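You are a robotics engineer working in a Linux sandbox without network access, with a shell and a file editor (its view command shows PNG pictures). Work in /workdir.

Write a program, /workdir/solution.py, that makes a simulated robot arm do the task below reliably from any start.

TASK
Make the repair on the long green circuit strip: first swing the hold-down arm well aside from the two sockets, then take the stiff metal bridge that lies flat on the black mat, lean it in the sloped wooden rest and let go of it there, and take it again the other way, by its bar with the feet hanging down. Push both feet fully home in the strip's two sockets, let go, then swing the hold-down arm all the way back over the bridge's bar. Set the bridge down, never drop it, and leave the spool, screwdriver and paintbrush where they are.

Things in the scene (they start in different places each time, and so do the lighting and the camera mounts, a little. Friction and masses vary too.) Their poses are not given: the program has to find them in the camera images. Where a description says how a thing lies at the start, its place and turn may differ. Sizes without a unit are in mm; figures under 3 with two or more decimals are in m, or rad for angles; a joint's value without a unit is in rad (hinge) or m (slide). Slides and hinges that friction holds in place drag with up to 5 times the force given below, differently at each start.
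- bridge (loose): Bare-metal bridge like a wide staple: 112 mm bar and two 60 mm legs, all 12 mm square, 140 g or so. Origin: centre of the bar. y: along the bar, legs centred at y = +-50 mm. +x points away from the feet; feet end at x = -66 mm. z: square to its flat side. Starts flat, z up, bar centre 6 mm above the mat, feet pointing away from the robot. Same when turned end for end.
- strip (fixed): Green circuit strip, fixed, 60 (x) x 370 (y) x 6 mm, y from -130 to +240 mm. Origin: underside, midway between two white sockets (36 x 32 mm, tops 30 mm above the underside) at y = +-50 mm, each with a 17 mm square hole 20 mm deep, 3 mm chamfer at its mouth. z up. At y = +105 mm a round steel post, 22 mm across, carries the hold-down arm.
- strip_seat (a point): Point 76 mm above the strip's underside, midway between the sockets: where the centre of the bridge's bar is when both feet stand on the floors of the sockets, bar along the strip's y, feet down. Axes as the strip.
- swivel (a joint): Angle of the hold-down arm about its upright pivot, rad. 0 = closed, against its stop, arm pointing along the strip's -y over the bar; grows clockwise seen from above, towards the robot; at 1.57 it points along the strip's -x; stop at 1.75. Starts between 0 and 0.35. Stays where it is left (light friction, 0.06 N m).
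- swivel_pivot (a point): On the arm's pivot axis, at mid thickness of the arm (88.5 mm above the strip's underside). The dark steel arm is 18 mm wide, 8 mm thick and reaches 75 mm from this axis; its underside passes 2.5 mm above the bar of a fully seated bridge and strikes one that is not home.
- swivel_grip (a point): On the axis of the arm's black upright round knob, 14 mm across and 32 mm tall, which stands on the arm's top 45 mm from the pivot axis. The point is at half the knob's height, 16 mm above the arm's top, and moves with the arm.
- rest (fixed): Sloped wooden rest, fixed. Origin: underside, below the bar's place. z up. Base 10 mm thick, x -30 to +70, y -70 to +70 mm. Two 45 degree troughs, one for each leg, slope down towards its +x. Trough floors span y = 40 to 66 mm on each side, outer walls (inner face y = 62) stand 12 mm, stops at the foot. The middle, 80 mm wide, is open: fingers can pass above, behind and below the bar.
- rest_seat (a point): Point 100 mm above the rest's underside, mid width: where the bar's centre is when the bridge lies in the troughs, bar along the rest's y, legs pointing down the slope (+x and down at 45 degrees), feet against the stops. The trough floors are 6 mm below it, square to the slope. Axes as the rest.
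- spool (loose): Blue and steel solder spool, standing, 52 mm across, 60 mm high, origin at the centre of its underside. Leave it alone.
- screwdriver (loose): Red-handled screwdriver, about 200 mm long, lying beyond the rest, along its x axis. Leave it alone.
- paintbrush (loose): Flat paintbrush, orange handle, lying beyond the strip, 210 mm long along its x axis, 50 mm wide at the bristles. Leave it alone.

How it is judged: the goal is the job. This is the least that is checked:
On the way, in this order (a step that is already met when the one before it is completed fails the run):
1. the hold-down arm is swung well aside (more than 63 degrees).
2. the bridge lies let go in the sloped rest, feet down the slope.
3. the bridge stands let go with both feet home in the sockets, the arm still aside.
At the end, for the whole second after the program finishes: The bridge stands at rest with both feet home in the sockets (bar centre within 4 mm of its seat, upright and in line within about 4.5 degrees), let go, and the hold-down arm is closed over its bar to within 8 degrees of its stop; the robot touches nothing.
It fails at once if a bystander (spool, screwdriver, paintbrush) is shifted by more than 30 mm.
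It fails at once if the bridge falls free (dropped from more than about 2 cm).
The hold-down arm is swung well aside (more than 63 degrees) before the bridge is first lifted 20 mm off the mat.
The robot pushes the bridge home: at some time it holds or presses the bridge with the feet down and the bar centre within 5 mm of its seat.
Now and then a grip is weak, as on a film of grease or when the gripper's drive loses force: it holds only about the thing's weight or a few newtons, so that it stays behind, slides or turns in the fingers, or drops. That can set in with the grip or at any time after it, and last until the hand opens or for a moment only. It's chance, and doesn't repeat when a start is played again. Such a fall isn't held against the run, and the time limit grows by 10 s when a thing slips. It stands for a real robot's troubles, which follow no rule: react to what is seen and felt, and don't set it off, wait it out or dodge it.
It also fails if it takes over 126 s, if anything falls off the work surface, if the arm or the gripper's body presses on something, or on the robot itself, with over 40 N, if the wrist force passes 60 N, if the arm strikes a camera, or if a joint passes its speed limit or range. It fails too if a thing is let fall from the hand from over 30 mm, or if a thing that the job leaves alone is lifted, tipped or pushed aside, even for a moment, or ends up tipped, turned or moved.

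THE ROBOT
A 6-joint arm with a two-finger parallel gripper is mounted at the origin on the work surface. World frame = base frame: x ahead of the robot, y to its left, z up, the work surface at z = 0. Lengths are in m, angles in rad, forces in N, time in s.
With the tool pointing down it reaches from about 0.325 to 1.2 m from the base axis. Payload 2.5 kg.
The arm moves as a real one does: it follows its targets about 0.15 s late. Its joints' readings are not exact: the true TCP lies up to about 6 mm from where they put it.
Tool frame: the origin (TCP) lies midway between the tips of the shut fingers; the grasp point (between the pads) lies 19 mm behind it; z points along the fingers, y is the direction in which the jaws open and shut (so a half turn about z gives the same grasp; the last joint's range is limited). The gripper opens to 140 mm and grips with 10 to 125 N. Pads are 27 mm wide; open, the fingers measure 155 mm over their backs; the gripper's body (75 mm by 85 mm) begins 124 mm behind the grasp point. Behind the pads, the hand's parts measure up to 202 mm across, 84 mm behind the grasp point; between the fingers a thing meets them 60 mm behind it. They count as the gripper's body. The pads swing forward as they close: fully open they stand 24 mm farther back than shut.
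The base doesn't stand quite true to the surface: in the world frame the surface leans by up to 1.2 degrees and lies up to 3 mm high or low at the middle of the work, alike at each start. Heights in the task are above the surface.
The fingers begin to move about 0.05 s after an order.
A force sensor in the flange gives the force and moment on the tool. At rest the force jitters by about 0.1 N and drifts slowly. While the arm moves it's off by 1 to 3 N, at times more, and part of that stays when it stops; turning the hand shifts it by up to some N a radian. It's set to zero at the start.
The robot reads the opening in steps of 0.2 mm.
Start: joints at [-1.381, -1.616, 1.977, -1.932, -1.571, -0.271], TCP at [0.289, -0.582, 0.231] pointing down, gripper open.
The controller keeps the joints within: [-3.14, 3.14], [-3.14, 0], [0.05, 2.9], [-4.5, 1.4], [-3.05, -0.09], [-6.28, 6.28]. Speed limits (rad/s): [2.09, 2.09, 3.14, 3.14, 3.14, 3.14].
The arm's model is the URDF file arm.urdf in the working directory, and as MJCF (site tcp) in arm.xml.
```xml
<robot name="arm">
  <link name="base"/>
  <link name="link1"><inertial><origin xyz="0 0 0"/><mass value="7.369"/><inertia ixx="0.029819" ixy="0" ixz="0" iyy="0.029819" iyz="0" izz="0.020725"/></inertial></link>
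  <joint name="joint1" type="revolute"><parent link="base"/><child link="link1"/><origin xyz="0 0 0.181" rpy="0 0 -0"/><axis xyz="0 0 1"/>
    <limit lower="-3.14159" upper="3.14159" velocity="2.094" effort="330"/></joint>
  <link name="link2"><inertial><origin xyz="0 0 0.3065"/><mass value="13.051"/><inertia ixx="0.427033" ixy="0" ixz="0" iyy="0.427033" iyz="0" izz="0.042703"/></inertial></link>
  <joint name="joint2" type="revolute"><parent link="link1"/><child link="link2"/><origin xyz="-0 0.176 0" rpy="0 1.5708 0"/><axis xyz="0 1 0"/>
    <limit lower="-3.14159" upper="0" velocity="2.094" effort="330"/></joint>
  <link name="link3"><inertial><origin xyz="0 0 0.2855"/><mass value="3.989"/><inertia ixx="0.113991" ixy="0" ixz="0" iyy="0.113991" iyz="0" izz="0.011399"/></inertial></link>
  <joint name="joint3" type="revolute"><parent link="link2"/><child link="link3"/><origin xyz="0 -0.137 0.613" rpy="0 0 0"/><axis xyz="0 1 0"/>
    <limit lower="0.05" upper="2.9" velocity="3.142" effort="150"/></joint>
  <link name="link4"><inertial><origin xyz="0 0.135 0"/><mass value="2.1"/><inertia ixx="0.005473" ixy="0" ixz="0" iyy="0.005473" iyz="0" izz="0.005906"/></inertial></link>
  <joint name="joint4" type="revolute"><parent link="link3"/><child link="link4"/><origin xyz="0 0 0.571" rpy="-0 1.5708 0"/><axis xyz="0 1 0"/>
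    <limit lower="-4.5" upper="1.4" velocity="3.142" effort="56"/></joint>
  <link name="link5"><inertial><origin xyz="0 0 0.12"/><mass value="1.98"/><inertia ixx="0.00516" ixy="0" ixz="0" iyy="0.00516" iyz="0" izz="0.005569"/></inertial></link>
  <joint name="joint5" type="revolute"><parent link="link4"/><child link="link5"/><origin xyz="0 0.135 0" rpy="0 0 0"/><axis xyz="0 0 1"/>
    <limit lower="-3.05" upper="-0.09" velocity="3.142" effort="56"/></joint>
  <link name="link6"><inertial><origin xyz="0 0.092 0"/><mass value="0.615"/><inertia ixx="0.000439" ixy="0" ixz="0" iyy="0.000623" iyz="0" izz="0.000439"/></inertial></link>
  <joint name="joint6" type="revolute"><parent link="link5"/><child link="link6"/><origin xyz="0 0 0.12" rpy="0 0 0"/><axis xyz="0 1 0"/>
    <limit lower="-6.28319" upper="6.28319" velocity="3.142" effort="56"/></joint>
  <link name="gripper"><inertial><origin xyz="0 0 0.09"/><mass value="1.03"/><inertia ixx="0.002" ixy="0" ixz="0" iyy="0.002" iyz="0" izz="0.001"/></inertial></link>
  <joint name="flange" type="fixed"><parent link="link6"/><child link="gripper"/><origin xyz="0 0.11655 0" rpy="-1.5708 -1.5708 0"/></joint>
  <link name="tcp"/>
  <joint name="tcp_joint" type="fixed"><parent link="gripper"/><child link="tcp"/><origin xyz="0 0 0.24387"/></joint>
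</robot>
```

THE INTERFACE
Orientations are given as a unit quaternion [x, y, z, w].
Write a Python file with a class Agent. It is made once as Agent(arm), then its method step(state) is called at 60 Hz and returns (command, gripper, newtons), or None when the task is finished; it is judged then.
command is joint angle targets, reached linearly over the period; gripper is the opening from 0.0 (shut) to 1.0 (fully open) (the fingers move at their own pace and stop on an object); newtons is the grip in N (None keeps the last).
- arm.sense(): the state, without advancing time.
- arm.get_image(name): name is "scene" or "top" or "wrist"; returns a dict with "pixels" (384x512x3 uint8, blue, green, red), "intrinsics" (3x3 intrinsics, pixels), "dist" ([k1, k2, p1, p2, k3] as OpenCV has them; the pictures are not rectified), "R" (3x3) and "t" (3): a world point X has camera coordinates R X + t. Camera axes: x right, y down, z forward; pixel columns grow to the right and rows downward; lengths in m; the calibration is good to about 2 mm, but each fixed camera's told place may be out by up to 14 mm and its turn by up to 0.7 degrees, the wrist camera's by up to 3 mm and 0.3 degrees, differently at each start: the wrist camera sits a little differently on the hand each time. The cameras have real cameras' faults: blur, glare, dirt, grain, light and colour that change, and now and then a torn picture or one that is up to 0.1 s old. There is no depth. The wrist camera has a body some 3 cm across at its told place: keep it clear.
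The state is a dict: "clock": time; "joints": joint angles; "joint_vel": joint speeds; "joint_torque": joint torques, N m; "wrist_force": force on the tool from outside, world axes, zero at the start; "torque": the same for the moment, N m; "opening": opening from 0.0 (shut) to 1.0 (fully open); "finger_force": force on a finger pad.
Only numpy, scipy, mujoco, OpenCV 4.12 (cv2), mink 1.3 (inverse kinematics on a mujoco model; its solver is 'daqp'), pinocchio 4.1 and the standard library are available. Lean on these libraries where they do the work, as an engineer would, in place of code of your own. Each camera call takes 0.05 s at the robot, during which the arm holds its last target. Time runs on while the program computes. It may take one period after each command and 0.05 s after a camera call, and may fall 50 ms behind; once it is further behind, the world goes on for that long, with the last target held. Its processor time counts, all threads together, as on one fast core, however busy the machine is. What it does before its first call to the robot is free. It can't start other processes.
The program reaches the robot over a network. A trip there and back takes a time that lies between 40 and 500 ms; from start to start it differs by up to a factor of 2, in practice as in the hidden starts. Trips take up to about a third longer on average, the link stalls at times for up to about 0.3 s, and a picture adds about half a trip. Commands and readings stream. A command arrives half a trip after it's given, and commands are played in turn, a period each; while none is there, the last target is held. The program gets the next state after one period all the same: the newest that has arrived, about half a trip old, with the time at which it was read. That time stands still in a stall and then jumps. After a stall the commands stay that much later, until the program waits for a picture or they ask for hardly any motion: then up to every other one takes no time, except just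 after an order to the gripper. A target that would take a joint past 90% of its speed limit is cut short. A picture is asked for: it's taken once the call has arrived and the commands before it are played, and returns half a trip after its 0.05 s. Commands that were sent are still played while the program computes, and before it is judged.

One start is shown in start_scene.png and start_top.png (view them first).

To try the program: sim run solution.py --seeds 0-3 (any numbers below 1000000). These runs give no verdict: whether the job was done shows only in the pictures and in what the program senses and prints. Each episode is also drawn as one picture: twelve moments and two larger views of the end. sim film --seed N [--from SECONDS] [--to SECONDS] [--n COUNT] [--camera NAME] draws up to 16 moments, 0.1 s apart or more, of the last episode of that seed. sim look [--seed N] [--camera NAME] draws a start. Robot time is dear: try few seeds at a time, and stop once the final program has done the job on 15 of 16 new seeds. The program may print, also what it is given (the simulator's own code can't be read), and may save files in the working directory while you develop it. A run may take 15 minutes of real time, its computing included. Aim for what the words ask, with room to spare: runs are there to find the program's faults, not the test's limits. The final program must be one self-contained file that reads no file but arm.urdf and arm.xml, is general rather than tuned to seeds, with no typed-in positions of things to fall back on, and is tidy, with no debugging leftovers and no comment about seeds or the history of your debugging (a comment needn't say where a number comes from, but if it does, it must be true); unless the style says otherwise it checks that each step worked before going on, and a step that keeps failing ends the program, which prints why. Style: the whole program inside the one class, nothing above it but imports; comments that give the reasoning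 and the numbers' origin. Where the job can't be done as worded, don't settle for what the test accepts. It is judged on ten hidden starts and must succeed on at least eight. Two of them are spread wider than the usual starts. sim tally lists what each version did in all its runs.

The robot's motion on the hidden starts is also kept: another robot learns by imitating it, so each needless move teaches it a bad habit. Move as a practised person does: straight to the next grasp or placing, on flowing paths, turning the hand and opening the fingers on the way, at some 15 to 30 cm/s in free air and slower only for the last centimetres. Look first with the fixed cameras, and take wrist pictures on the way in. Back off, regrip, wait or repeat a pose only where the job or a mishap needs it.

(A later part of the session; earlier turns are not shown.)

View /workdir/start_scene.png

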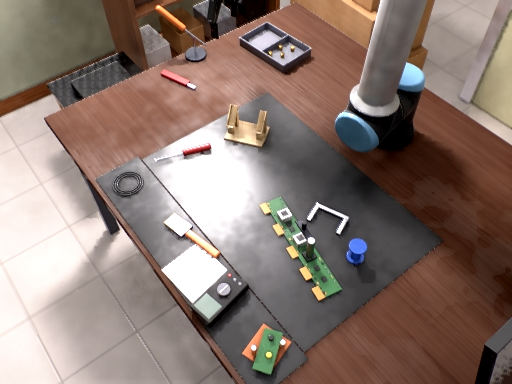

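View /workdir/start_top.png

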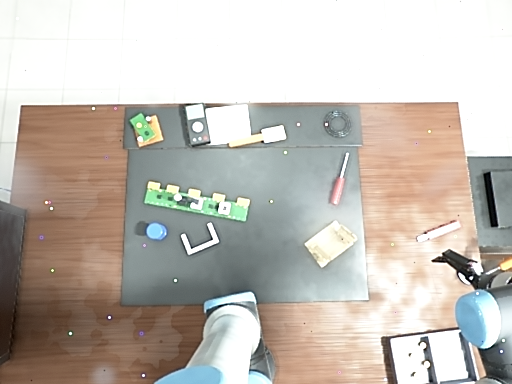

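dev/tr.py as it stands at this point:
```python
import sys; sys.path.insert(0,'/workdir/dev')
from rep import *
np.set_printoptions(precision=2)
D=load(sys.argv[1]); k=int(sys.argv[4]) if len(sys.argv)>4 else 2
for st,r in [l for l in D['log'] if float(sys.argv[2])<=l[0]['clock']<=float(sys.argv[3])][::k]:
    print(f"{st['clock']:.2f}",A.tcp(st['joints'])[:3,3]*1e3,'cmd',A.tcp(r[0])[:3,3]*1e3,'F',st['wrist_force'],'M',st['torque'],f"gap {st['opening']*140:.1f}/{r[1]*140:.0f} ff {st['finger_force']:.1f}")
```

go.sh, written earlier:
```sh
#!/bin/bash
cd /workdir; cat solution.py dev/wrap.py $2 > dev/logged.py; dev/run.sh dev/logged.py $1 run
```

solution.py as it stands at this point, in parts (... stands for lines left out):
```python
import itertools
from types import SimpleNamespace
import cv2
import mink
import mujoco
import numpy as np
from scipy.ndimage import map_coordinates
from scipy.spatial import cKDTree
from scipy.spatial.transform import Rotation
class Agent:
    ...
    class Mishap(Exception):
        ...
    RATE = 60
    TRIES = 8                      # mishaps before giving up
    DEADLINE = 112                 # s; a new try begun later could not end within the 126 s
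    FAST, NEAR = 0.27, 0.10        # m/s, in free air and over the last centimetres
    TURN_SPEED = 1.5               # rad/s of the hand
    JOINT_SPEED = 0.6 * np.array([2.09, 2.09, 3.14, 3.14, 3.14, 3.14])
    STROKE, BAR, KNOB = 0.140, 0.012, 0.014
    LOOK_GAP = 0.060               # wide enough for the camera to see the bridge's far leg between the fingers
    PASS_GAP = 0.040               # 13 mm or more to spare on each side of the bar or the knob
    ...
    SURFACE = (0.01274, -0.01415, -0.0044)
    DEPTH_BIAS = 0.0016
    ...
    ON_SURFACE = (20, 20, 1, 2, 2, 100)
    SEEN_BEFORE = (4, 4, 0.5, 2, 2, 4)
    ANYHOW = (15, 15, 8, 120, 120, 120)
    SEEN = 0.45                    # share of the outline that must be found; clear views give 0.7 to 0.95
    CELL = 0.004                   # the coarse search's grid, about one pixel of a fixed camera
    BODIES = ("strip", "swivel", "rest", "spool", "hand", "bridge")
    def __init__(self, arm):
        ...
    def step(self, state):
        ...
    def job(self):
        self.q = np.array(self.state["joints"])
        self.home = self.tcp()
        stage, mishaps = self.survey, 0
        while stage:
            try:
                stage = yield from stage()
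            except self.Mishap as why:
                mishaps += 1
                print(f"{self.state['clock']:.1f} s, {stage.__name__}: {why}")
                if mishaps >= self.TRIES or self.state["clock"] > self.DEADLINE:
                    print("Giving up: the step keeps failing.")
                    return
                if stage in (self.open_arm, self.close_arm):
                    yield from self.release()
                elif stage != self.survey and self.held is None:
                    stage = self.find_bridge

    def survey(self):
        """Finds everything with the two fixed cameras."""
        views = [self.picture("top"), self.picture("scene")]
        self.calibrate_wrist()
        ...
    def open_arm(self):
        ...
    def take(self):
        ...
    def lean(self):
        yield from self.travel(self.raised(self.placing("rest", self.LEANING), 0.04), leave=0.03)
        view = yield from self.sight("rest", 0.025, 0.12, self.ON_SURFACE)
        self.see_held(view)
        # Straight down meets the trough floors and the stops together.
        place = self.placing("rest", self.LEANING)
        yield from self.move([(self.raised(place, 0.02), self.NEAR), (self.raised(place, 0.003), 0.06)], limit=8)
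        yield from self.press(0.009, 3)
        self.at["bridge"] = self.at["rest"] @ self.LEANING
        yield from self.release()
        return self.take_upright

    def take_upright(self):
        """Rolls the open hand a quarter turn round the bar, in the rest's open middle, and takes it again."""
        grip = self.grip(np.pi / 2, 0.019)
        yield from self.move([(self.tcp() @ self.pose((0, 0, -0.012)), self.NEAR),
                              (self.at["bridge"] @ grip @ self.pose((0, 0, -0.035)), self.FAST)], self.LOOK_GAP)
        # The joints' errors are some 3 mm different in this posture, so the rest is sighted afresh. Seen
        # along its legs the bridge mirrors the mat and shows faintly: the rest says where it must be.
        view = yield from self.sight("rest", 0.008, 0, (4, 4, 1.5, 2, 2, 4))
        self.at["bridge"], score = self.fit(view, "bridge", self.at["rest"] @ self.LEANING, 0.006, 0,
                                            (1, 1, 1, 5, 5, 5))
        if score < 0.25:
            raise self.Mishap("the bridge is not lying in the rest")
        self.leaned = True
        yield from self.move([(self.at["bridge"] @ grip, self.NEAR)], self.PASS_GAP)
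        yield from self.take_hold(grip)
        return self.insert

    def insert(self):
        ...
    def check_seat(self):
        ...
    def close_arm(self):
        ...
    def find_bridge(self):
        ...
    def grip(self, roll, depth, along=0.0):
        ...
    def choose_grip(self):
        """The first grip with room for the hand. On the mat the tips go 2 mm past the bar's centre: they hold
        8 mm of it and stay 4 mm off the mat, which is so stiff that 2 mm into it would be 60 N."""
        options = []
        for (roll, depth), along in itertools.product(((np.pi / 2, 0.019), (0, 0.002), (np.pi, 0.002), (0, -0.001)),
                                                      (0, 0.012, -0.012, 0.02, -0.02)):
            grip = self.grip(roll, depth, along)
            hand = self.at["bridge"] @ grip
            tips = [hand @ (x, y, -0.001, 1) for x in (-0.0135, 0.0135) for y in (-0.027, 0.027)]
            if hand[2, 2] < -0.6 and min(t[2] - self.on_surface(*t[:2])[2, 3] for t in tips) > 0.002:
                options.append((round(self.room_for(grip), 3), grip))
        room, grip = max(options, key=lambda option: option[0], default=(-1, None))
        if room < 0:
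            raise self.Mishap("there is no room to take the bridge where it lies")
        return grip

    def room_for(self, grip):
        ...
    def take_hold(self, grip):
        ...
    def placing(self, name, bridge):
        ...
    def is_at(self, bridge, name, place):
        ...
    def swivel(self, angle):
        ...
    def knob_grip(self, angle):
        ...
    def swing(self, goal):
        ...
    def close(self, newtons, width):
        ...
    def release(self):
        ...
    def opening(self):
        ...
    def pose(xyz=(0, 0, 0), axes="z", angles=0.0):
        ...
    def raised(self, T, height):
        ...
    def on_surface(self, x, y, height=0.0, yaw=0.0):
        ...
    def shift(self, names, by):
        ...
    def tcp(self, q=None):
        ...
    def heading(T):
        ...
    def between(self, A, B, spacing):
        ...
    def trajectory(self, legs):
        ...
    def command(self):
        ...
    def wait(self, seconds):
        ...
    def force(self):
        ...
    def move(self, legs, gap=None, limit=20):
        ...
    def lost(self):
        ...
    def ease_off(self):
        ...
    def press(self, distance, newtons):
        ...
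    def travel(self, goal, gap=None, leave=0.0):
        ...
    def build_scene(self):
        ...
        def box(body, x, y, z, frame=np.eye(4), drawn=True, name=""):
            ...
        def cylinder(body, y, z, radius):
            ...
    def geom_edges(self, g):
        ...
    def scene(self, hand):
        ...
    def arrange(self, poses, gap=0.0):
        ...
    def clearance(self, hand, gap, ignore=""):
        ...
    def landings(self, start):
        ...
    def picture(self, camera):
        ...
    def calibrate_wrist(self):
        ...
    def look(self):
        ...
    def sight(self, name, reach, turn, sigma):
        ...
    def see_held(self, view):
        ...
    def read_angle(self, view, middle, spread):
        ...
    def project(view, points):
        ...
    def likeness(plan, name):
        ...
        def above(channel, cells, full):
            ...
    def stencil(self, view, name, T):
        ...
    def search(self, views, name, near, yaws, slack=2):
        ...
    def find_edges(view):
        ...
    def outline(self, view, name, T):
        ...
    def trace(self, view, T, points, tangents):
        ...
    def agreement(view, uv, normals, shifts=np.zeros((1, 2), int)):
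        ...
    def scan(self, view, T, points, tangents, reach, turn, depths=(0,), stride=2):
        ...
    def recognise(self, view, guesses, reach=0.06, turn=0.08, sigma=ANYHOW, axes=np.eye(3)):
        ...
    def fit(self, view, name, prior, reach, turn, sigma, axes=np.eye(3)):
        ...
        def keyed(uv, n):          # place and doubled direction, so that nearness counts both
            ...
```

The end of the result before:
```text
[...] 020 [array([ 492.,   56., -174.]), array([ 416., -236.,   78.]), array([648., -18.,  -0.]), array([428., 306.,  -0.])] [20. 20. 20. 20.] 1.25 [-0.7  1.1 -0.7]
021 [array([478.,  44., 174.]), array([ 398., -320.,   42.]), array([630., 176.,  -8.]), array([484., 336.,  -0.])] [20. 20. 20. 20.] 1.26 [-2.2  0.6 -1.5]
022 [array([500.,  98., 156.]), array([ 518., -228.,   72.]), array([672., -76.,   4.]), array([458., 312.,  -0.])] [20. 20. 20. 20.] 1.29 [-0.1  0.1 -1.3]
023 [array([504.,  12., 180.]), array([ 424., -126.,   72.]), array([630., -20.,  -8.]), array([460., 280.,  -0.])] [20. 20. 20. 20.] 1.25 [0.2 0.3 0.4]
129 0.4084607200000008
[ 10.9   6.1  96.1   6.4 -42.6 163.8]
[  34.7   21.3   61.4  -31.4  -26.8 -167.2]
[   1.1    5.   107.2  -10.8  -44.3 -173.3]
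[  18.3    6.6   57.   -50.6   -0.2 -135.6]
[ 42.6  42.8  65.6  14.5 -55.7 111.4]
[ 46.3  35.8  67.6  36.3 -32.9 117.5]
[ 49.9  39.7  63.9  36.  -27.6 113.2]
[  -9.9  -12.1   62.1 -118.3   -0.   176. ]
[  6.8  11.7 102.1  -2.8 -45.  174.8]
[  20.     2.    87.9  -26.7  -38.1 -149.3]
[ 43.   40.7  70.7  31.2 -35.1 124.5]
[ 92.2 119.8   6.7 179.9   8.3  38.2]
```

```bash
cd /workdir; python - <<'E'
s=open('solution.py').read()
s=s.replace('''        for (roll, depth), along in itertools.product(((np.pi / 2, 0.019), (0, 0.002), (np.pi, 0.002), (0, -0.001)),''','''        for (roll, depth), along in itertools.product(((np.pi / 2, 0.019), (0, 0.002), (0, -0.001)),''')
s=s.replace('''        yield from self.release()
        return self.take_upright

    def take_upright(self):
        """Rolls the open hand a quarter turn round the bar, in the rest's open middle, and takes it again."""
        grip = self.grip(np.pi / 2, 0.019)
        yield from self.move([(self.tcp() @ self.pose((0, 0, -0.012)), self.NEAR),
                              (self.at["bridge"] @ grip @ self.pose((0, 0, -0.035)), self.FAST)], self.LOOK_GAP)
''','''        yield from self.release()
        # The open hand rolls a quarter turn round the bar, in the rest's open middle.
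        yield from self.move([(self.tcp() @ self.pose((0, 0, -0.012)), self.NEAR),
                              (self.at["bridge"] @ self.grip(np.pi / 2, -0.016), self.FAST)], self.LOOK_GAP)
        return self.take_upright

    def take_upright(self):
''')
s=s.replace('''        self.leaned = True
''','''        self.leaned = True
        grip = self.grip(np.pi / 2, 0.019)
''')
open('solution.py','w').write(s)
E
cat > dev/sum.sh <<'E'
#!/bin/bash
cd /workdir; for s in "$@"; do echo == $s; python dev/rep.py $s | grep -E "fit|angle|->|MISH|INJ"; cp a.png a$s.png; cp b.png b$s.png; done
E
chmod +x dev/sum.sh; dev/go.sh 0-3; dev/sum.sh 0 1 2 3
```

```text
seed 0: ran (37.81 s, 2.02 s of it while the program computed)
  peaks (forces smoothed over 0.04 s; joint_speed as a share of its limit): {'wrist_N': 33.55, 'joint_speed': 0.6}
  printed:
    FILE r_1799214471433563150.pkl
    16.8 s, lean: the hand ran into something
    32.8 s, close_arm: the hand ran into something
seed 1: ran (36.05 s, 1.92 s of it while the program computed)
  peaks (forces smoothed over 0.04 s; joint_speed as a share of its limit): {'wrist_N': 33.58, 'joint_speed': 0.6}
  printed:
    FILE r_1799214471429175171.pkl
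    31.1 s, close_arm: the hand ran into something
seed 2: ran (37.1 s, 2.02 s of it while the program computed)
  peaks (forces smoothed over 0.04 s; joint_speed as a share of its limit): {'wrist_N': 22.49, 'joint_speed': 0.6}
  printed:
    FILE r_1799214471520306245.pkl
seed 3: ran (38.76 s, 1.94 s of it while the program computed)
  peaks (forces smoothed over 0.04 s; joint_speed as a share of its limit): {'wrist_N': 30.85, 'joint_speed': 0.6}
  printed:
    FILE r_1799214471343226946.pkl
    33.5 s, close_arm: the hand ran into something
seed 0 drawn, picture: /workdir/pics/film_50_0.png
seed 1 drawn, picture: /workdir/pics/film_50_1.png
seed 2 drawn, picture: /workdir/pics/film_50_2.png
seed 3 drawn, picture: /workdir/pics/film_50_3.png
4 run
== 0
  0.91   fit hand 0.83 [ 289.0 -581.2  232.1 -179.9    0.0  -63.5] d [-1.0 -0.4 -0.8  0.1 -0.0 -0.1]
  5.91   fit strip 0.79 [627.1  14.8   5.1  -0.4   0.7 -11.1] d [11.5 -0.8  1.3  0.0 -0.0  0.9]
  5.91   angle 0.295
 10.64   fit bridge 0.75 [453.5  47.7  12.6   0.7  -0.5 145.3] d [ 1.8  0.3  0.5 -0.0  0.0  1.3]
 14.53   fit rest 0.89 [ 458.0 -204.1    7.5    0.6    0.6   62.2] d [-0.6  1.4  0.3  0.0  0.0  2.2]
 14.53   fit bridge 0.76 [ 460.7 -202.5  147.6   -1.1  -45.5 -119.6] d [ 0.4 -0.3  1.1 -0.3 -0.0  0.0]
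 16.40   -> press 2.3
 16.77   MISHAP in move the hand ran into something
 16.77   MISHAP in lean the hand ran into something
 18.48   fit bridge 0.20 [666.5  49.1  81.3 101.6 -89.4  63.4] d [ 0.2 -0.0  2.7  0.6  0.6 -0.2]
 18.48   fit bridge 0.72 [ 458.6 -205.7  106.8    0.0  -44.1 -117.2] d [-1.0  0.3  0.1  0.9  1.5  0.0]
 18.48   fit bridge 0.72 [ 458.6 -205.7  106.8    0.0  -44.1 -117.2] d [-1.0  0.3  0.1  0.9  1.5  0.0]
 20.05   fit rest 0.60 [ 456.1 -206.3    6.7    0.6    0.6   62.2] d [-2.8  0.6 -0.8  0.0 -0.0  0.0]
 20.05   fit bridge 0.78 [ 457.7 -205.5  107.1   -0.8  -45.5 -117.2] d [-0.0 -0.0  0.6  0.1  0.0 -0.0]
 23.69   fit strip 0.96 [626.7  14.7   5.2  -0.4   0.8 -11.1] d [-0.4 -0.3  0.1 -0.0  0.0  0.0]
 23.69   fit bridge 0.86 [574.7   3.0 127.7 131.5 -89.5  38.2] d [ 0.8  0.6 -0.2  0.1  0.0 -0.1]
 26.92   -> press 4.2
 29.03   fit strip 0.91 [627.6  13.7   5.2  -0.4   0.7 -11.0] d [ 1.1 -0.8  0.1  0.0 -0.0  0.0]
 29.03   fit bridge 0.61 [628.3  14.2  82.2 139.3 -89.1  29.8] d [ 1.0 -0.1 -0.4  0.1  0.0 -0.2]
 32.83   MISHAP in move the hand ran into something
 32.83   MISHAP in close_arm the hand ran into something
 36.24   fit strip 0.89 [626.7  14.5   5.3  -0.4   0.7 -11.1] d [-1.1  0.7  0.1  0.1 -0.0 -0.0]
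 36.24   angle -0.005
== 1
  0.88   fit hand 0.55 [ 291.6 -580.3  231.4 -180.0    0.0  -63.5] d [-0.6 -3.1 -0.2  0.0 -0.0 -0.0]
  6.34   fit strip 0.73 [601.8 176.9   3.5  -0.1   0.8  10.4] d [  0.6 -15.5   0.1   0.0  -0.0  -1.6]
  6.34   angle 0.115
 11.42   fit bridge 0.75 [472.7  77.7  12.5   0.3  -0.8 172.7] d [ 1.4 -2.6  0.8 -0.0 -0.0 -1.3]
 15.43   fit rest 0.92 [ 493.4 -274.0    6.2    0.4    0.7   51.0] d [-7.9 -2.8 -0.8 -0.1 -0.0  3.0]
 15.43   fit bridge 0.82 [ 498.0 -264.6  147.3   -0.6  -45.5 -131.7] d [ 0.4 -0.2  0.9  0.0  0.1 -0.0]
 16.73   -> press -1.5
 19.02   fit rest 0.60 [ 492.1 -275.1    7.9    0.4    0.7   51.1] d [-1.7  0.3  1.7 -0.0 -0.0  0.1]
 19.02   fit bridge 0.49 [ 493.8 -275.2  107.2   -0.4  -45.7 -128.6] d [-0.4  0.8 -0.7  0.0  0.0 -0.0]
 23.07   fit strip 0.82 [601.7 177.4   3.5  -0.1   0.8  10.4] d [ 0.0  0.5  0.0  0.0 -0.0 -0.0]
 23.07   fit bridge 0.90 [ 557.2  148.0  125.8 -176.2  -89.2    6.6] d [ 0.7  0.0 -0.5 -0.0 -0.0  0.1]
 25.55   -> press 1.2
 27.52   fit strip 0.86 [603.1 177.3   3.7  -0.1   0.8  10.4] d [ 1.4 -0.4  0.2 -0.0 -0.0  0.1]
 27.52   fit bridge 0.69 [604.0 178.3  80.2 165.8 -89.0  24.7] d [ 0.6 -0.7 -0.1  0.0 -0.1 -0.2]
 31.13   MISHAP in move the hand ran into something
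 31.13   MISHAP in close_arm the hand ran into something
 34.45   fit strip 0.79 [601.4 176.8   3.6  -0.1   0.8  10.4] d [-1.8 -0.1 -0.1  0.0 -0.0 -0.1]
 34.45   angle -0.005
== 2
  1.19   fit hand 0.89 [ 288.7 -581.0  231.5  179.9    0.0  -63.7] d [-1.2 -0.3 -0.3 -0.1 -0.0  0.1]
  6.66   fit strip 0.80 [646.4  89.2   3.5  -0.3   0.7  -9.5] d [  2.2 -12.7   0.3   0.1  -0.0  -1.5]
  6.66   angle 0.16
 11.99   fit bridge 0.92 [470.1  33.3  12.1   0.6  -0.6 157.7] d [3.2 3.5 0.2 0.0 0.0 1.7]
 16.17   fit rest 0.96 [ 615.0 -222.8    5.0    0.7    0.4   82.3] d [-2.4  2.8  0.0 -0.0  0.0 -1.7]
 16.17   fit bridge 0.88 [ 618.6 -219.7  143.9   -1.2  -45.2  -95.5] d [ 0.1 -0.3 -0.4 -0.0 -0.0  0.1]
 18.58   -> press 3.2
 21.12   fit rest 0.73 [ 613.8 -224.6    6.1    0.7    0.4   82.3] d [-1.9  1.0  1.1 -0.0 -0.0  0.0]
 21.12   fit bridge 0.65 [ 615.2 -224.3  106.0   -1.2  -45.3  -96.9] d [ 0.0 -0.0 -0.2 -0.2  0.0 -0.0]
 25.31   fit strip 0.83 [646.6  89.6   3.6  -0.3   0.7  -9.5] d [ 0.2  0.4  0.1 -0.0  0.0  0.0]
 25.31   fit bridge 0.86 [595.4  76.2 125.1 163.9 -89.3   6.8] d [-0.1  1.4  0.2  0.0 -0.0  0.1]
 28.27   -> press 2.5
 30.34   fit strip 0.56 [646.8  89.0   3.7  -0.3   0.7  -9.4] d [ 0.3 -0.5  0.1 -0.0 -0.0  0.1]
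 30.34   fit bridge 0.69 [648.1  90.0  80.1 149.4 -89.0  21.1] d [ 0.5 -0.7  0.1 -0.1 -0.2 -0.2]
 35.48   fit strip 0.91 [646.1  89.0   3.7  -0.3   0.7  -9.4] d [-0.7 -0.1  0.1  0.0 -0.0 -0.1]
 35.48   angle -0.005
== 3
  1.26   fit hand 0.91 [ 290.2 -582.6  233.1 -180.0    0.0  -63.6] d [ 0.9 -0.9 -1.9  0.0 -0.0 -0.0]
  6.32   fit strip 0.68 [689.8 -31.6   3.3  -0.2   0.8   1.9] d [-2.0  2.5  0.2  0.0  0.0 -2.1]
  6.32   angle 0.145
 11.86   fit bridge 0.88 [ 484.2  -68.0   12.0    0.2   -0.8 -173.3] d [-0.5 -1.5 -0.1  0.0 -0.0  0.7]
 15.92   fit rest 0.95 [ 474.4 -350.4    8.0    0.6    0.6   66.0] d [-1.0  1.5  0.4  0.0  0.0 -0.0]
 15.92   fit bridge 0.87 [ 478.2 -348.2  147.1   -1.4  -45.5 -113.5] d [ 0.0  0.6  0.7 -0.5 -0.1  0.0]
 18.32   -> press 3.1
 20.73   fit rest 0.80 [ 472.2 -352.3    8.2    0.6    0.5   66.0] d [-2.7  1.2  0.1  0.0 -0.0  0.0]
 20.73   fit bridge 0.72 [ 473.3 -352.3  107.8   -0.7  -45.5 -113.3] d [ 0.0 -0.1 -0.6  0.2 -0.0 -0.0]
 24.71   fit strip 0.75 [691.3 -29.9   3.3  -0.2   0.8   1.9] d [ 1.6  1.7  0.0 -0.0 -0.0  0.0]
 24.71   fit bridge 0.90 [642.1 -54.7 123.5 175.6 -89.3   6.5] d [-1.6  0.9  0.5 -0.0 -0.0  0.1]
 27.61   -> press 2.0
 29.75   fit strip 0.62 [691.9 -30.6   3.5  -0.2   0.8   2.0] d [ 0.6 -0.7  0.2 -0.0 -0.0  0.1]
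 29.75   fit bridge 0.70 [693.0 -29.8  79.3 147.6 -89.0  34.3] d [-0.1 -0.5  0.0 -0.1 -0.0 -0.3]
 33.52   MISHAP in move the hand ran into something
 33.52   MISHAP in close_arm the hand ran into something
 37.15   fit strip 0.91 [691.3 -30.0   3.5  -0.2   0.8   1.8] d [-0.6  0.6  0.1  0.1 -0.0 -0.1]
 37.15   angle 0.01
```

View /workdir/b0.png

```bash
cd /workdir; python dev/tr.py 0 16.0 17.0 3; echo; python dev/tr.py 3 31.3 34 4; echo; python dev/tr.py 1 16.2 17.2 3;
```

View /workdir/a1.png

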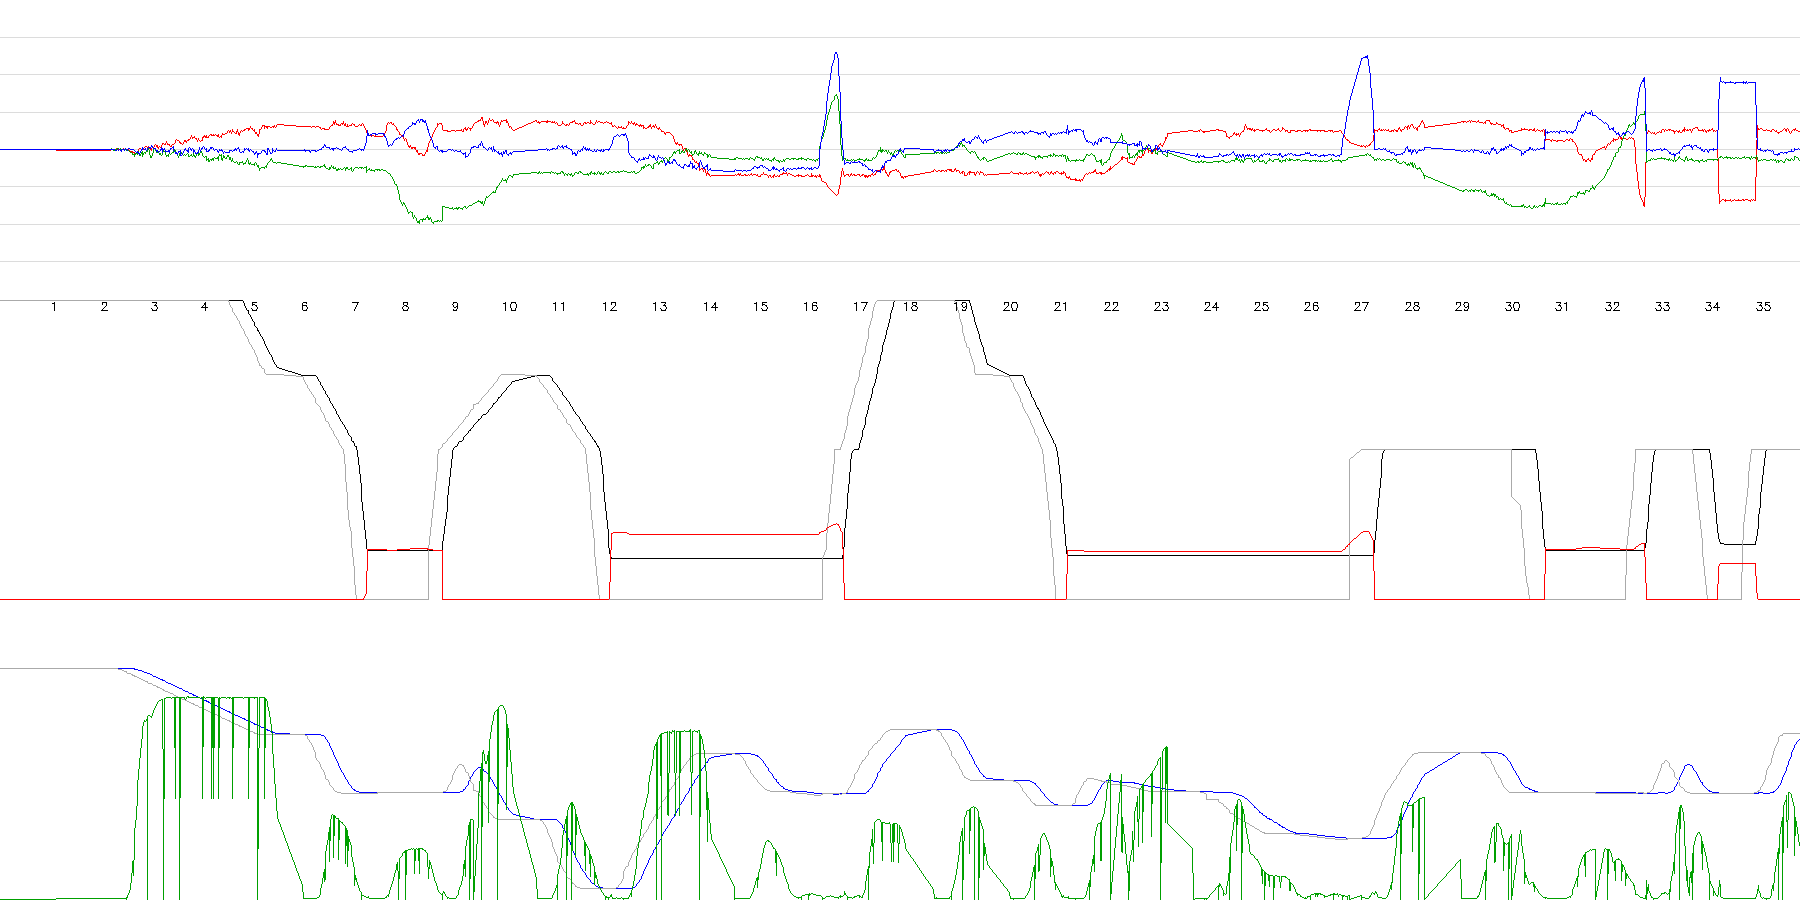

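```text
16.01 [ 458.7  -205.51  107.74] cmd [ 458.8  -205.58  105.73] F [-7.14 -2.38 -4.88] M [ 1.83 -0.78 -0.13] gap 10.8/0 ff 17.3
16.08 [ 458.7  -205.51  107.36] cmd [ 458.8  -205.58  105.35] F [-6.95 -2.83 -5.14] M [ 1.83 -0.79 -0.12] gap 10.8/0 ff 17.3
16.12 [ 458.71 -205.51  107.15] cmd [ 458.8  -205.58  105.14] F [-7.   -2.5  -5.06] M [ 1.82 -0.79 -0.13] gap 10.8/0 ff 17.3
16.18 [ 458.71 -205.51  106.74] cmd [ 458.8  -205.58  104.79] F [-7.14 -2.63 -4.94] M [ 1.82 -0.8  -0.13] gap 10.8/0 ff 17.3
16.23 [ 458.7  -205.51  106.39] cmd [ 458.8  -205.58  104.39] F [-6.86 -2.68 -5.22] M [ 1.83 -0.79 -0.13] gap 10.8/0 ff 17.3
16.28 [ 458.69 -205.5   106.06] cmd [ 458.8  -205.58  104.05] F [-7.36 -2.54 -5.2 ] M [ 1.82 -0.78 -0.13] gap 10.8/0 ff 17.3
16.33 [ 458.71 -205.51  105.82] cmd [ 458.8  -205.58  103.81] F [-7.15 -2.3  -4.17] M [ 1.81 -0.75 -0.14] gap 10.8/0 ff 17.4
16.38 [ 458.83 -205.54  105.67] cmd [ 458.8  -205.56  104.39] F [-8.11  2.53  2.95] M [ 1.4   0.33 -0.92] gap 10.8/0 ff 18.1
16.40 [ 458.86 -205.55  105.64] cmd [ 458.78 -205.53  105.37] F [-8.5   2.97  4.03] M [ 1.26  0.56 -1.05] gap 10.8/0 ff 18.2
16.48 [ 459.04 -205.62  105.54] cmd [ 458.78 -205.52  105.7 ] F [-9.2   6.78 10.29] M [ 0.65  1.6  -1.69] gap 10.8/13 ff 18.7
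16.52 [ 459.18 -205.69  105.46] cmd [ 458.78 -205.52  105.7 ] F [-10.11   9.62  15.98] M [ 0.15  2.49 -2.24] gap 10.8/21 ff 19.2
16.58 [ 459.36 -205.77  105.37] cmd [ 458.78 -205.52  105.7 ] F [-11.01  12.45  21.65] M [-0.42  3.45 -2.82] gap 10.8/29 ff 19.7
16.63 [ 459.48 -205.82  105.33] cmd [ 458.78 -205.52  105.7 ] F [-11.67  13.46  24.16] M [-0.72  3.9  -3.07] gap 10.8/37 ff 19.9
16.68 [ 459.57 -205.87  105.29] cmd [ 458.91 -205.58  105.63] F [-12.3   14.85  26.08] M [-0.97  4.29 -3.3 ] gap 10.8/40 ff 20.1
16.73 [ 459.58 -205.87  105.35] cmd [ 459.31 -205.75  105.43] F [-11.22  11.93  21.79] M [-0.75  3.57 -2.76] gap 10.8/40 ff 19.7
16.77 [ 459.49 -205.83  105.48] cmd [ 459.57 -205.87  105.29] F [-8.02  3.01 10.1 ] M [-0.18  1.3  -0.98] gap 10.8/40 ff 18.6
16.83 [ 459.25 -205.7   105.55] cmd [ 459.57 -205.87  105.48] F [-7.15 -2.31 -3.88] M [ 1.51 -0.6  -0.14] gap 14.9/43 ff 0.0
16.88 [ 458.93 -205.55  105.48] cmd [ 459.58 -205.87  106.45] F [-6.68 -2.83 -3.51] M [ 1.49 -0.61 -0.13] gap 22.6/46 ff 0.0
16.91 [ 458.88 -205.54  105.52] cmd [ 459.61 -205.88  108.93] F [-6.62 -2.83 -3.42] M [ 1.48 -0.61 -0.13] gap 26.9/48 ff 0.0
16.97 [ 458.82 -205.52  105.59] cmd [ 459.65 -205.89  113.31] F [-7.06 -3.02 -3.71] M [ 1.48 -0.62 -0.12] gap 35.9/51 ff 0.0

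31.30 [645.16  67.82 107.52] cmd [645.31  67.82 105.23] F [-0.2  -2.96 -0.27] M [-0.02 -0.03  0.03] gap 40.0/0 ff 0.0
31.38 [645.17  67.83 106.08] cmd [645.31  67.82 105.23] F [-0.25 -2.93 -0.29] M [-0.03 -0.04  0.02] gap 31.2/0 ff 0.0
31.43 [645.22  67.82 105.61] cmd [645.31  67.82 105.23] F [-0.35 -2.95 -0.23] M [-0.02 -0.03  0.03] gap 22.4/0 ff 0.0
31.50 [645.25  67.63 105.42] cmd [645.31  67.82 105.23] F [-5.07 -7.19  6.08] M [-1.52  1.56  0.01] gap 13.1/0 ff 13.6
31.57 [645.26  67.58 105.42] cmd [645.34  67.65 105.23] F [-4.69 -5.96  5.47] M [-1.04  1.48  0.  ] gap 13.1/0 ff 13.4
31.64 [645.26  67.56 105.41] cmd [645.56  66.67 105.23] F [-4.78 -5.83  5.82] M [-1.02  1.58  0.  ] gap 13.1/0 ff 13.4
31.69 [645.26  67.56 105.41] cmd [646.17  64.31 105.23] F [-5.1  -5.69  6.27] M [-1.01  1.6   0.  ] gap 13.1/0 ff 13.4
31.74 [645.26  67.57 105.41] cmd [647.28  60.72 105.23] F [-4.77 -5.68  6.2 ] M [-1.02  1.62 -0.  ] gap 13.1/0 ff 13.4
31.84 [645.26  67.56 105.42] cmd [648.88  56.63 105.23] F [-4.89 -5.66  6.1 ] M [-1.02  1.62  0.  ] gap 13.1/0 ff 13.4
31.90 [645.26  67.55 105.41] cmd [650.89  52.64 105.21] F [-5.08 -5.56  6.01] M [-0.99  1.64 -0.01] gap 13.1/0 ff 13.4
31.97 [645.29  67.42 105.41] cmd [653.3   48.87 105.2 ] F [-5.34 -4.37  6.19] M [-0.56  1.74 -0.03] gap 13.1/0 ff 13.5
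32.03 [645.35  67.08 105.39] cmd [656.06  45.36 105.18] F [-6.39 -2.2   8.1 ] M [ 0.33  2.14 -0.11] gap 13.1/0 ff 13.6
32.11 [645.71  65.43 105.37] cmd [659.17  42.14 105.15] F [-7.56 -2.85  9.3 ] M [ 0.12  2.69 -0.12] gap 13.1/0 ff 13.7
32.14 [646.01  64.22 105.36] cmd [662.58  39.25 105.11] F [-9.02 -2.99  9.77] M [-0.    3.02 -0.11] gap 13.1/0 ff 13.7
32.20 [646.81  61.55 105.37] cmd [666.26  36.71 105.07] F [-11.14  -2.99  10.17] M [-0.26  3.52 -0.1 ] gap 13.1/0 ff 13.8
32.29 [648.77  56.52 105.35] cmd [670.17  34.55 105.03] F [-10.54  -3.94  11.06] M [-0.67  3.81 -0.07] gap 13.1/0 ff 13.9
32.38 [651.3   51.77 105.34] cmd [674.29  32.79 104.98] F [-11.36  -5.29  10.63] M [-0.91  3.62 -0.05] gap 13.1/0 ff 13.8
32.42 [653.14  49.01 105.35] cmd [678.52  31.45 104.93] F [-9.96 -5.65 10.06] M [-0.98  3.35 -0.03] gap 13.1/0 ff 13.8
32.49 [655.65  45.81 105.33] cmd [682.51  30.55 104.87] F [-7.76 -5.32  8.32] M [-0.82  2.89 -0.04] gap 13.1/0 ff 13.7
32.55 [658.09  43.22 105.32] cmd [685.7   30.06 104.82] F [-7.94 -4.56  7.22] M [-0.78  2.63 -0.02] gap 13.1/0 ff 13.6
32.62 [661.26  40.39 105.3 ] cmd [687.89  29.85 104.79] F [-6.3  -4.46  7.18] M [-0.69  2.35 -0.01] gap 13.1/0 ff 13.6
32.69 [665.26  37.53 105.28] cmd [689.4   29.8  104.77] F [-4.48 -2.88  7.06] M [-0.49  2.04 -0.02] gap 13.1/0 ff 13.5
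32.72 [666.66  36.67 105.26] cmd [690.6   29.8  104.75] F [-5.28 -2.46  6.79] M [-0.41  1.95 -0.01] gap 13.1/0 ff 13.5
32.83 [673.64  33.36 105.19] cmd [691.45  29.81 104.74] F [-5.23 -0.32  6.24] M [ 0.12  1.6  -0.  ] gap 13.1/0 ff 13.5
32.89 [677.21  32.18 105.14] cmd [691.87  29.82 104.73] F [-4.25  0.47  5.04] M [ 0.55  1.46 -0.01] gap 13.1/0 ff 13.5
32.94 [680.1   31.47 105.11] cmd [691.97  29.82 104.73] F [-3.37  0.89  5.55] M [ 1.05  1.35 -0.01] gap 13.1/0 ff 13.5
33.03 [684.4   30.77 105.03] cmd [691.97  29.82 104.73] F [-3.8   4.58  5.9 ] M [ 1.94  1.32 -0.03] gap 13.1/0 ff 13.5
33.08 [686.21  30.65 105.  ] cmd [691.97  29.82 104.73] F [-3.93  6.24  7.07] M [ 2.46  1.35 -0.04] gap 13.1/0 ff 13.5
33.16 [688.34  30.56 104.97] cmd [691.97  29.82 104.73] F [-4.12  6.84  6.27] M [ 2.89  1.42 -0.05] gap 13.1/18 ff 13.6
33.21 [689.43  30.55 104.94] cmd [691.97  29.82 104.73] F [-4.68  8.3   6.82] M [ 3.07  1.47 -0.05] gap 13.1/28 ff 13.6
33.31 [690.5   30.53 104.79] cmd [691.97  29.82 104.73] F [-15.65   7.61  15.69] M [ 2.95  5.45 -0.18] gap 13.1/38 ff 14.5
33.37 [690.63  30.56 104.71] cmd [691.98  29.82 104.81] F [-19.13   7.72  18.57] M [ 3.02  6.85 -0.22] gap 13.1/40 ff 14.8
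33.42 [690.67  30.58 104.66] cmd [691.54  30.07 104.97] F [-21.29   7.46  19.77] M [ 3.06  7.52 -0.22] gap 13.1/40 ff 15.0
33.50 [690.75  30.62 104.63] cmd [690.67  30.58 104.67] F [-9.72  5.6   5.34] M [ 2.11  3.16 -0.1 ] gap 14.7/40 ff 4.3
33.56 [691.66  30.06 104.76] cmd [690.68  30.57 104.93] F [ 0.36 -1.34  0.32] M [-0.02 -0.09  0.01] gap 21.7/40 ff 0.0
33.64 [691.94  29.86 104.77] cmd [690.78  30.53 107.06] F [ 0.13 -0.51 -0.18] M [ 0.01 -0.04  0.01] gap 33.9/40 ff 0.0
33.69 [691.96  29.83 104.76] cmd [691.04  30.4  113.14] F [-0.04 -0.29 -0.51] M [ 0.01 -0.03  0.  ] gap 39.5/40 ff 0.0
33.73 [691.97  29.82 104.75] cmd [691.42  30.2  123.09] F [-0.27 -0.44 -0.29] M [ 0.02 -0.04 -0.  ] gap 40.0/40 ff 0.0
33.84 [691.75  29.97 104.87] cmd [691.72  30.   132.73] F [ 0.53 -0.18 -0.25] M [-0.   -0.05  0.01] gap 40.0/40 ff 0.0
33.91 [691.29  30.22 104.82] cmd [691.9   29.88 136.96] F [ 0.16 -0.52 -0.83] M [ 0.01 -0.03  0.01] gap 40.0/40 ff 0.0
33.95 [691.05  30.36 104.82] cmd [692.01  29.82 134.79] F [ 0.48 -0.87 -1.  ] M [ 0.01 -0.04  0.  ] gap 40.0/40 ff 0.0

16.21 [ 495.07 -272.07  130.63] cmd [ 493.71 -274.94  108.33] F [ 3.31  4.4  -4.13] M [ 1.68 -1.38  0.08] gap 10.8/0 ff 17.3
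16.25 [ 494.6  -272.89  127.43] cmd [ 493.7  -274.94  107.34] F [ 3.31  4.73 -4.43] M [ 1.69 -1.37  0.07] gap 10.8/0 ff 17.3
16.30 [ 494.16 -273.64  123.78] cmd [ 493.7  -274.94  106.96] F [ 3.51  5.04 -4.21] M [ 1.73 -1.37  0.07] gap 10.8/0 ff 17.3
16.35 [ 493.93 -274.17  120.54] cmd [ 493.7  -274.94  106.88] F [ 3.18  4.08 -4.08] M [ 1.71 -1.35  0.06] gap 10.8/0 ff 17.3
16.40 [ 493.75 -274.46  117.47] cmd [ 493.7  -274.94  106.88] F [ 3.64  4.47 -3.96] M [ 1.72 -1.36  0.06] gap 10.8/0 ff 17.3
16.45 [ 493.66 -274.64  114.63] cmd [ 493.7  -274.94  106.88] F [ 3.94  4.8  -4.2 ] M [ 1.73 -1.38  0.08] gap 10.8/0 ff 17.3
16.50 [ 493.6  -274.71  112.11] cmd [ 493.7  -274.94  106.88] F [ 3.57  4.41 -4.31] M [ 1.74 -1.38  0.07] gap 10.8/0 ff 17.3
16.55 [ 493.55 -274.76  110.1 ] cmd [ 493.7  -274.94  106.88] F [ 3.33  4.73 -4.41] M [ 1.75 -1.39  0.08] gap 10.8/0 ff 17.3
16.61 [ 493.53 -274.8   108.51] cmd [ 493.7  -274.94  106.73] F [ 5.54 14.51 11.41] M [ 0.99  0.54 -0.97] gap 10.8/0 ff 19.0
16.64 [ 493.88 -274.89  108.25] cmd [ 493.7  -274.89  107.54] F [ 8.05 15.33 10.69] M [ 1.5  -0.   -0.81] gap 10.8/0 ff 18.8
16.70 [ 494.3  -274.97  108.  ] cmd [ 493.7  -274.85  108.35] F [ 7.5  16.26 12.41] M [ 1.44  0.17 -0.9 ] gap 10.8/0 ff 19.0
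16.76 [ 494.5  -275.    107.89] cmd [ 493.7  -274.85  108.35] F [ 7.97 16.62 13.21] M [ 1.39  0.27 -0.95] gap 10.8/16 ff 19.1
16.80 [ 494.57 -275.01  107.84] cmd [ 493.7  -274.85  108.35] F [ 7.95 16.8  13.47] M [ 1.39  0.3  -0.96] gap 10.8/24 ff 19.1
16.85 [ 494.62 -275.02  107.81] cmd [ 493.7  -274.85  108.35] F [ 7.97 17.17 14.03] M [ 1.35  0.35 -0.98] gap 10.8/32 ff 19.1
16.90 [ 494.64 -275.01  107.83] cmd [ 493.7  -274.85  108.35] F [ 8.39 16.   12.28] M [ 1.38  0.07 -0.78] gap 10.8/40 ff 19.0
16.96 [ 494.57 -274.96  107.97] cmd [ 493.72 -274.82  108.39] F [10.41  8.73  1.82] M [ 1.72 -2.12  0.73] gap 10.8/40 ff 18.1
17.01 [ 494.36 -274.89  108.1 ] cmd [ 493.92 -274.59  108.68] F [ 3.12  3.93 -1.58] M [ 1.27 -0.99  0.07] gap 12.4/41 ff 0.0
17.05 [ 493.97 -274.83  108.09] cmd [ 494.5  -273.9   109.55] F [ 3.26  4.45 -1.62] M [ 1.33 -1.    0.04] gap 19.0/42 ff 0.0
17.11 [ 493.8  -274.84  108.2 ] cmd [ 495.48 -272.68  111.1 ] F [ 3.58  4.44 -1.79] M [ 1.35 -1.07  0.09] gap 28.0/42 ff 0.0
17.16 [ 493.74 -274.84  108.27] cmd [ 496.43 -271.23  112.97] F [ 3.76  4.6  -1.78] M [ 1.35 -1.07  0.08] gap 35.9/43 ff 0.0
17.20 [ 493.72 -274.84  108.3 ] cmd [ 496.83 -270.06  114.5 ] F [ 3.87  4.5  -2.07] M [ 1.35 -1.08  0.09] gap 39.8/44 ff 0.0
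```

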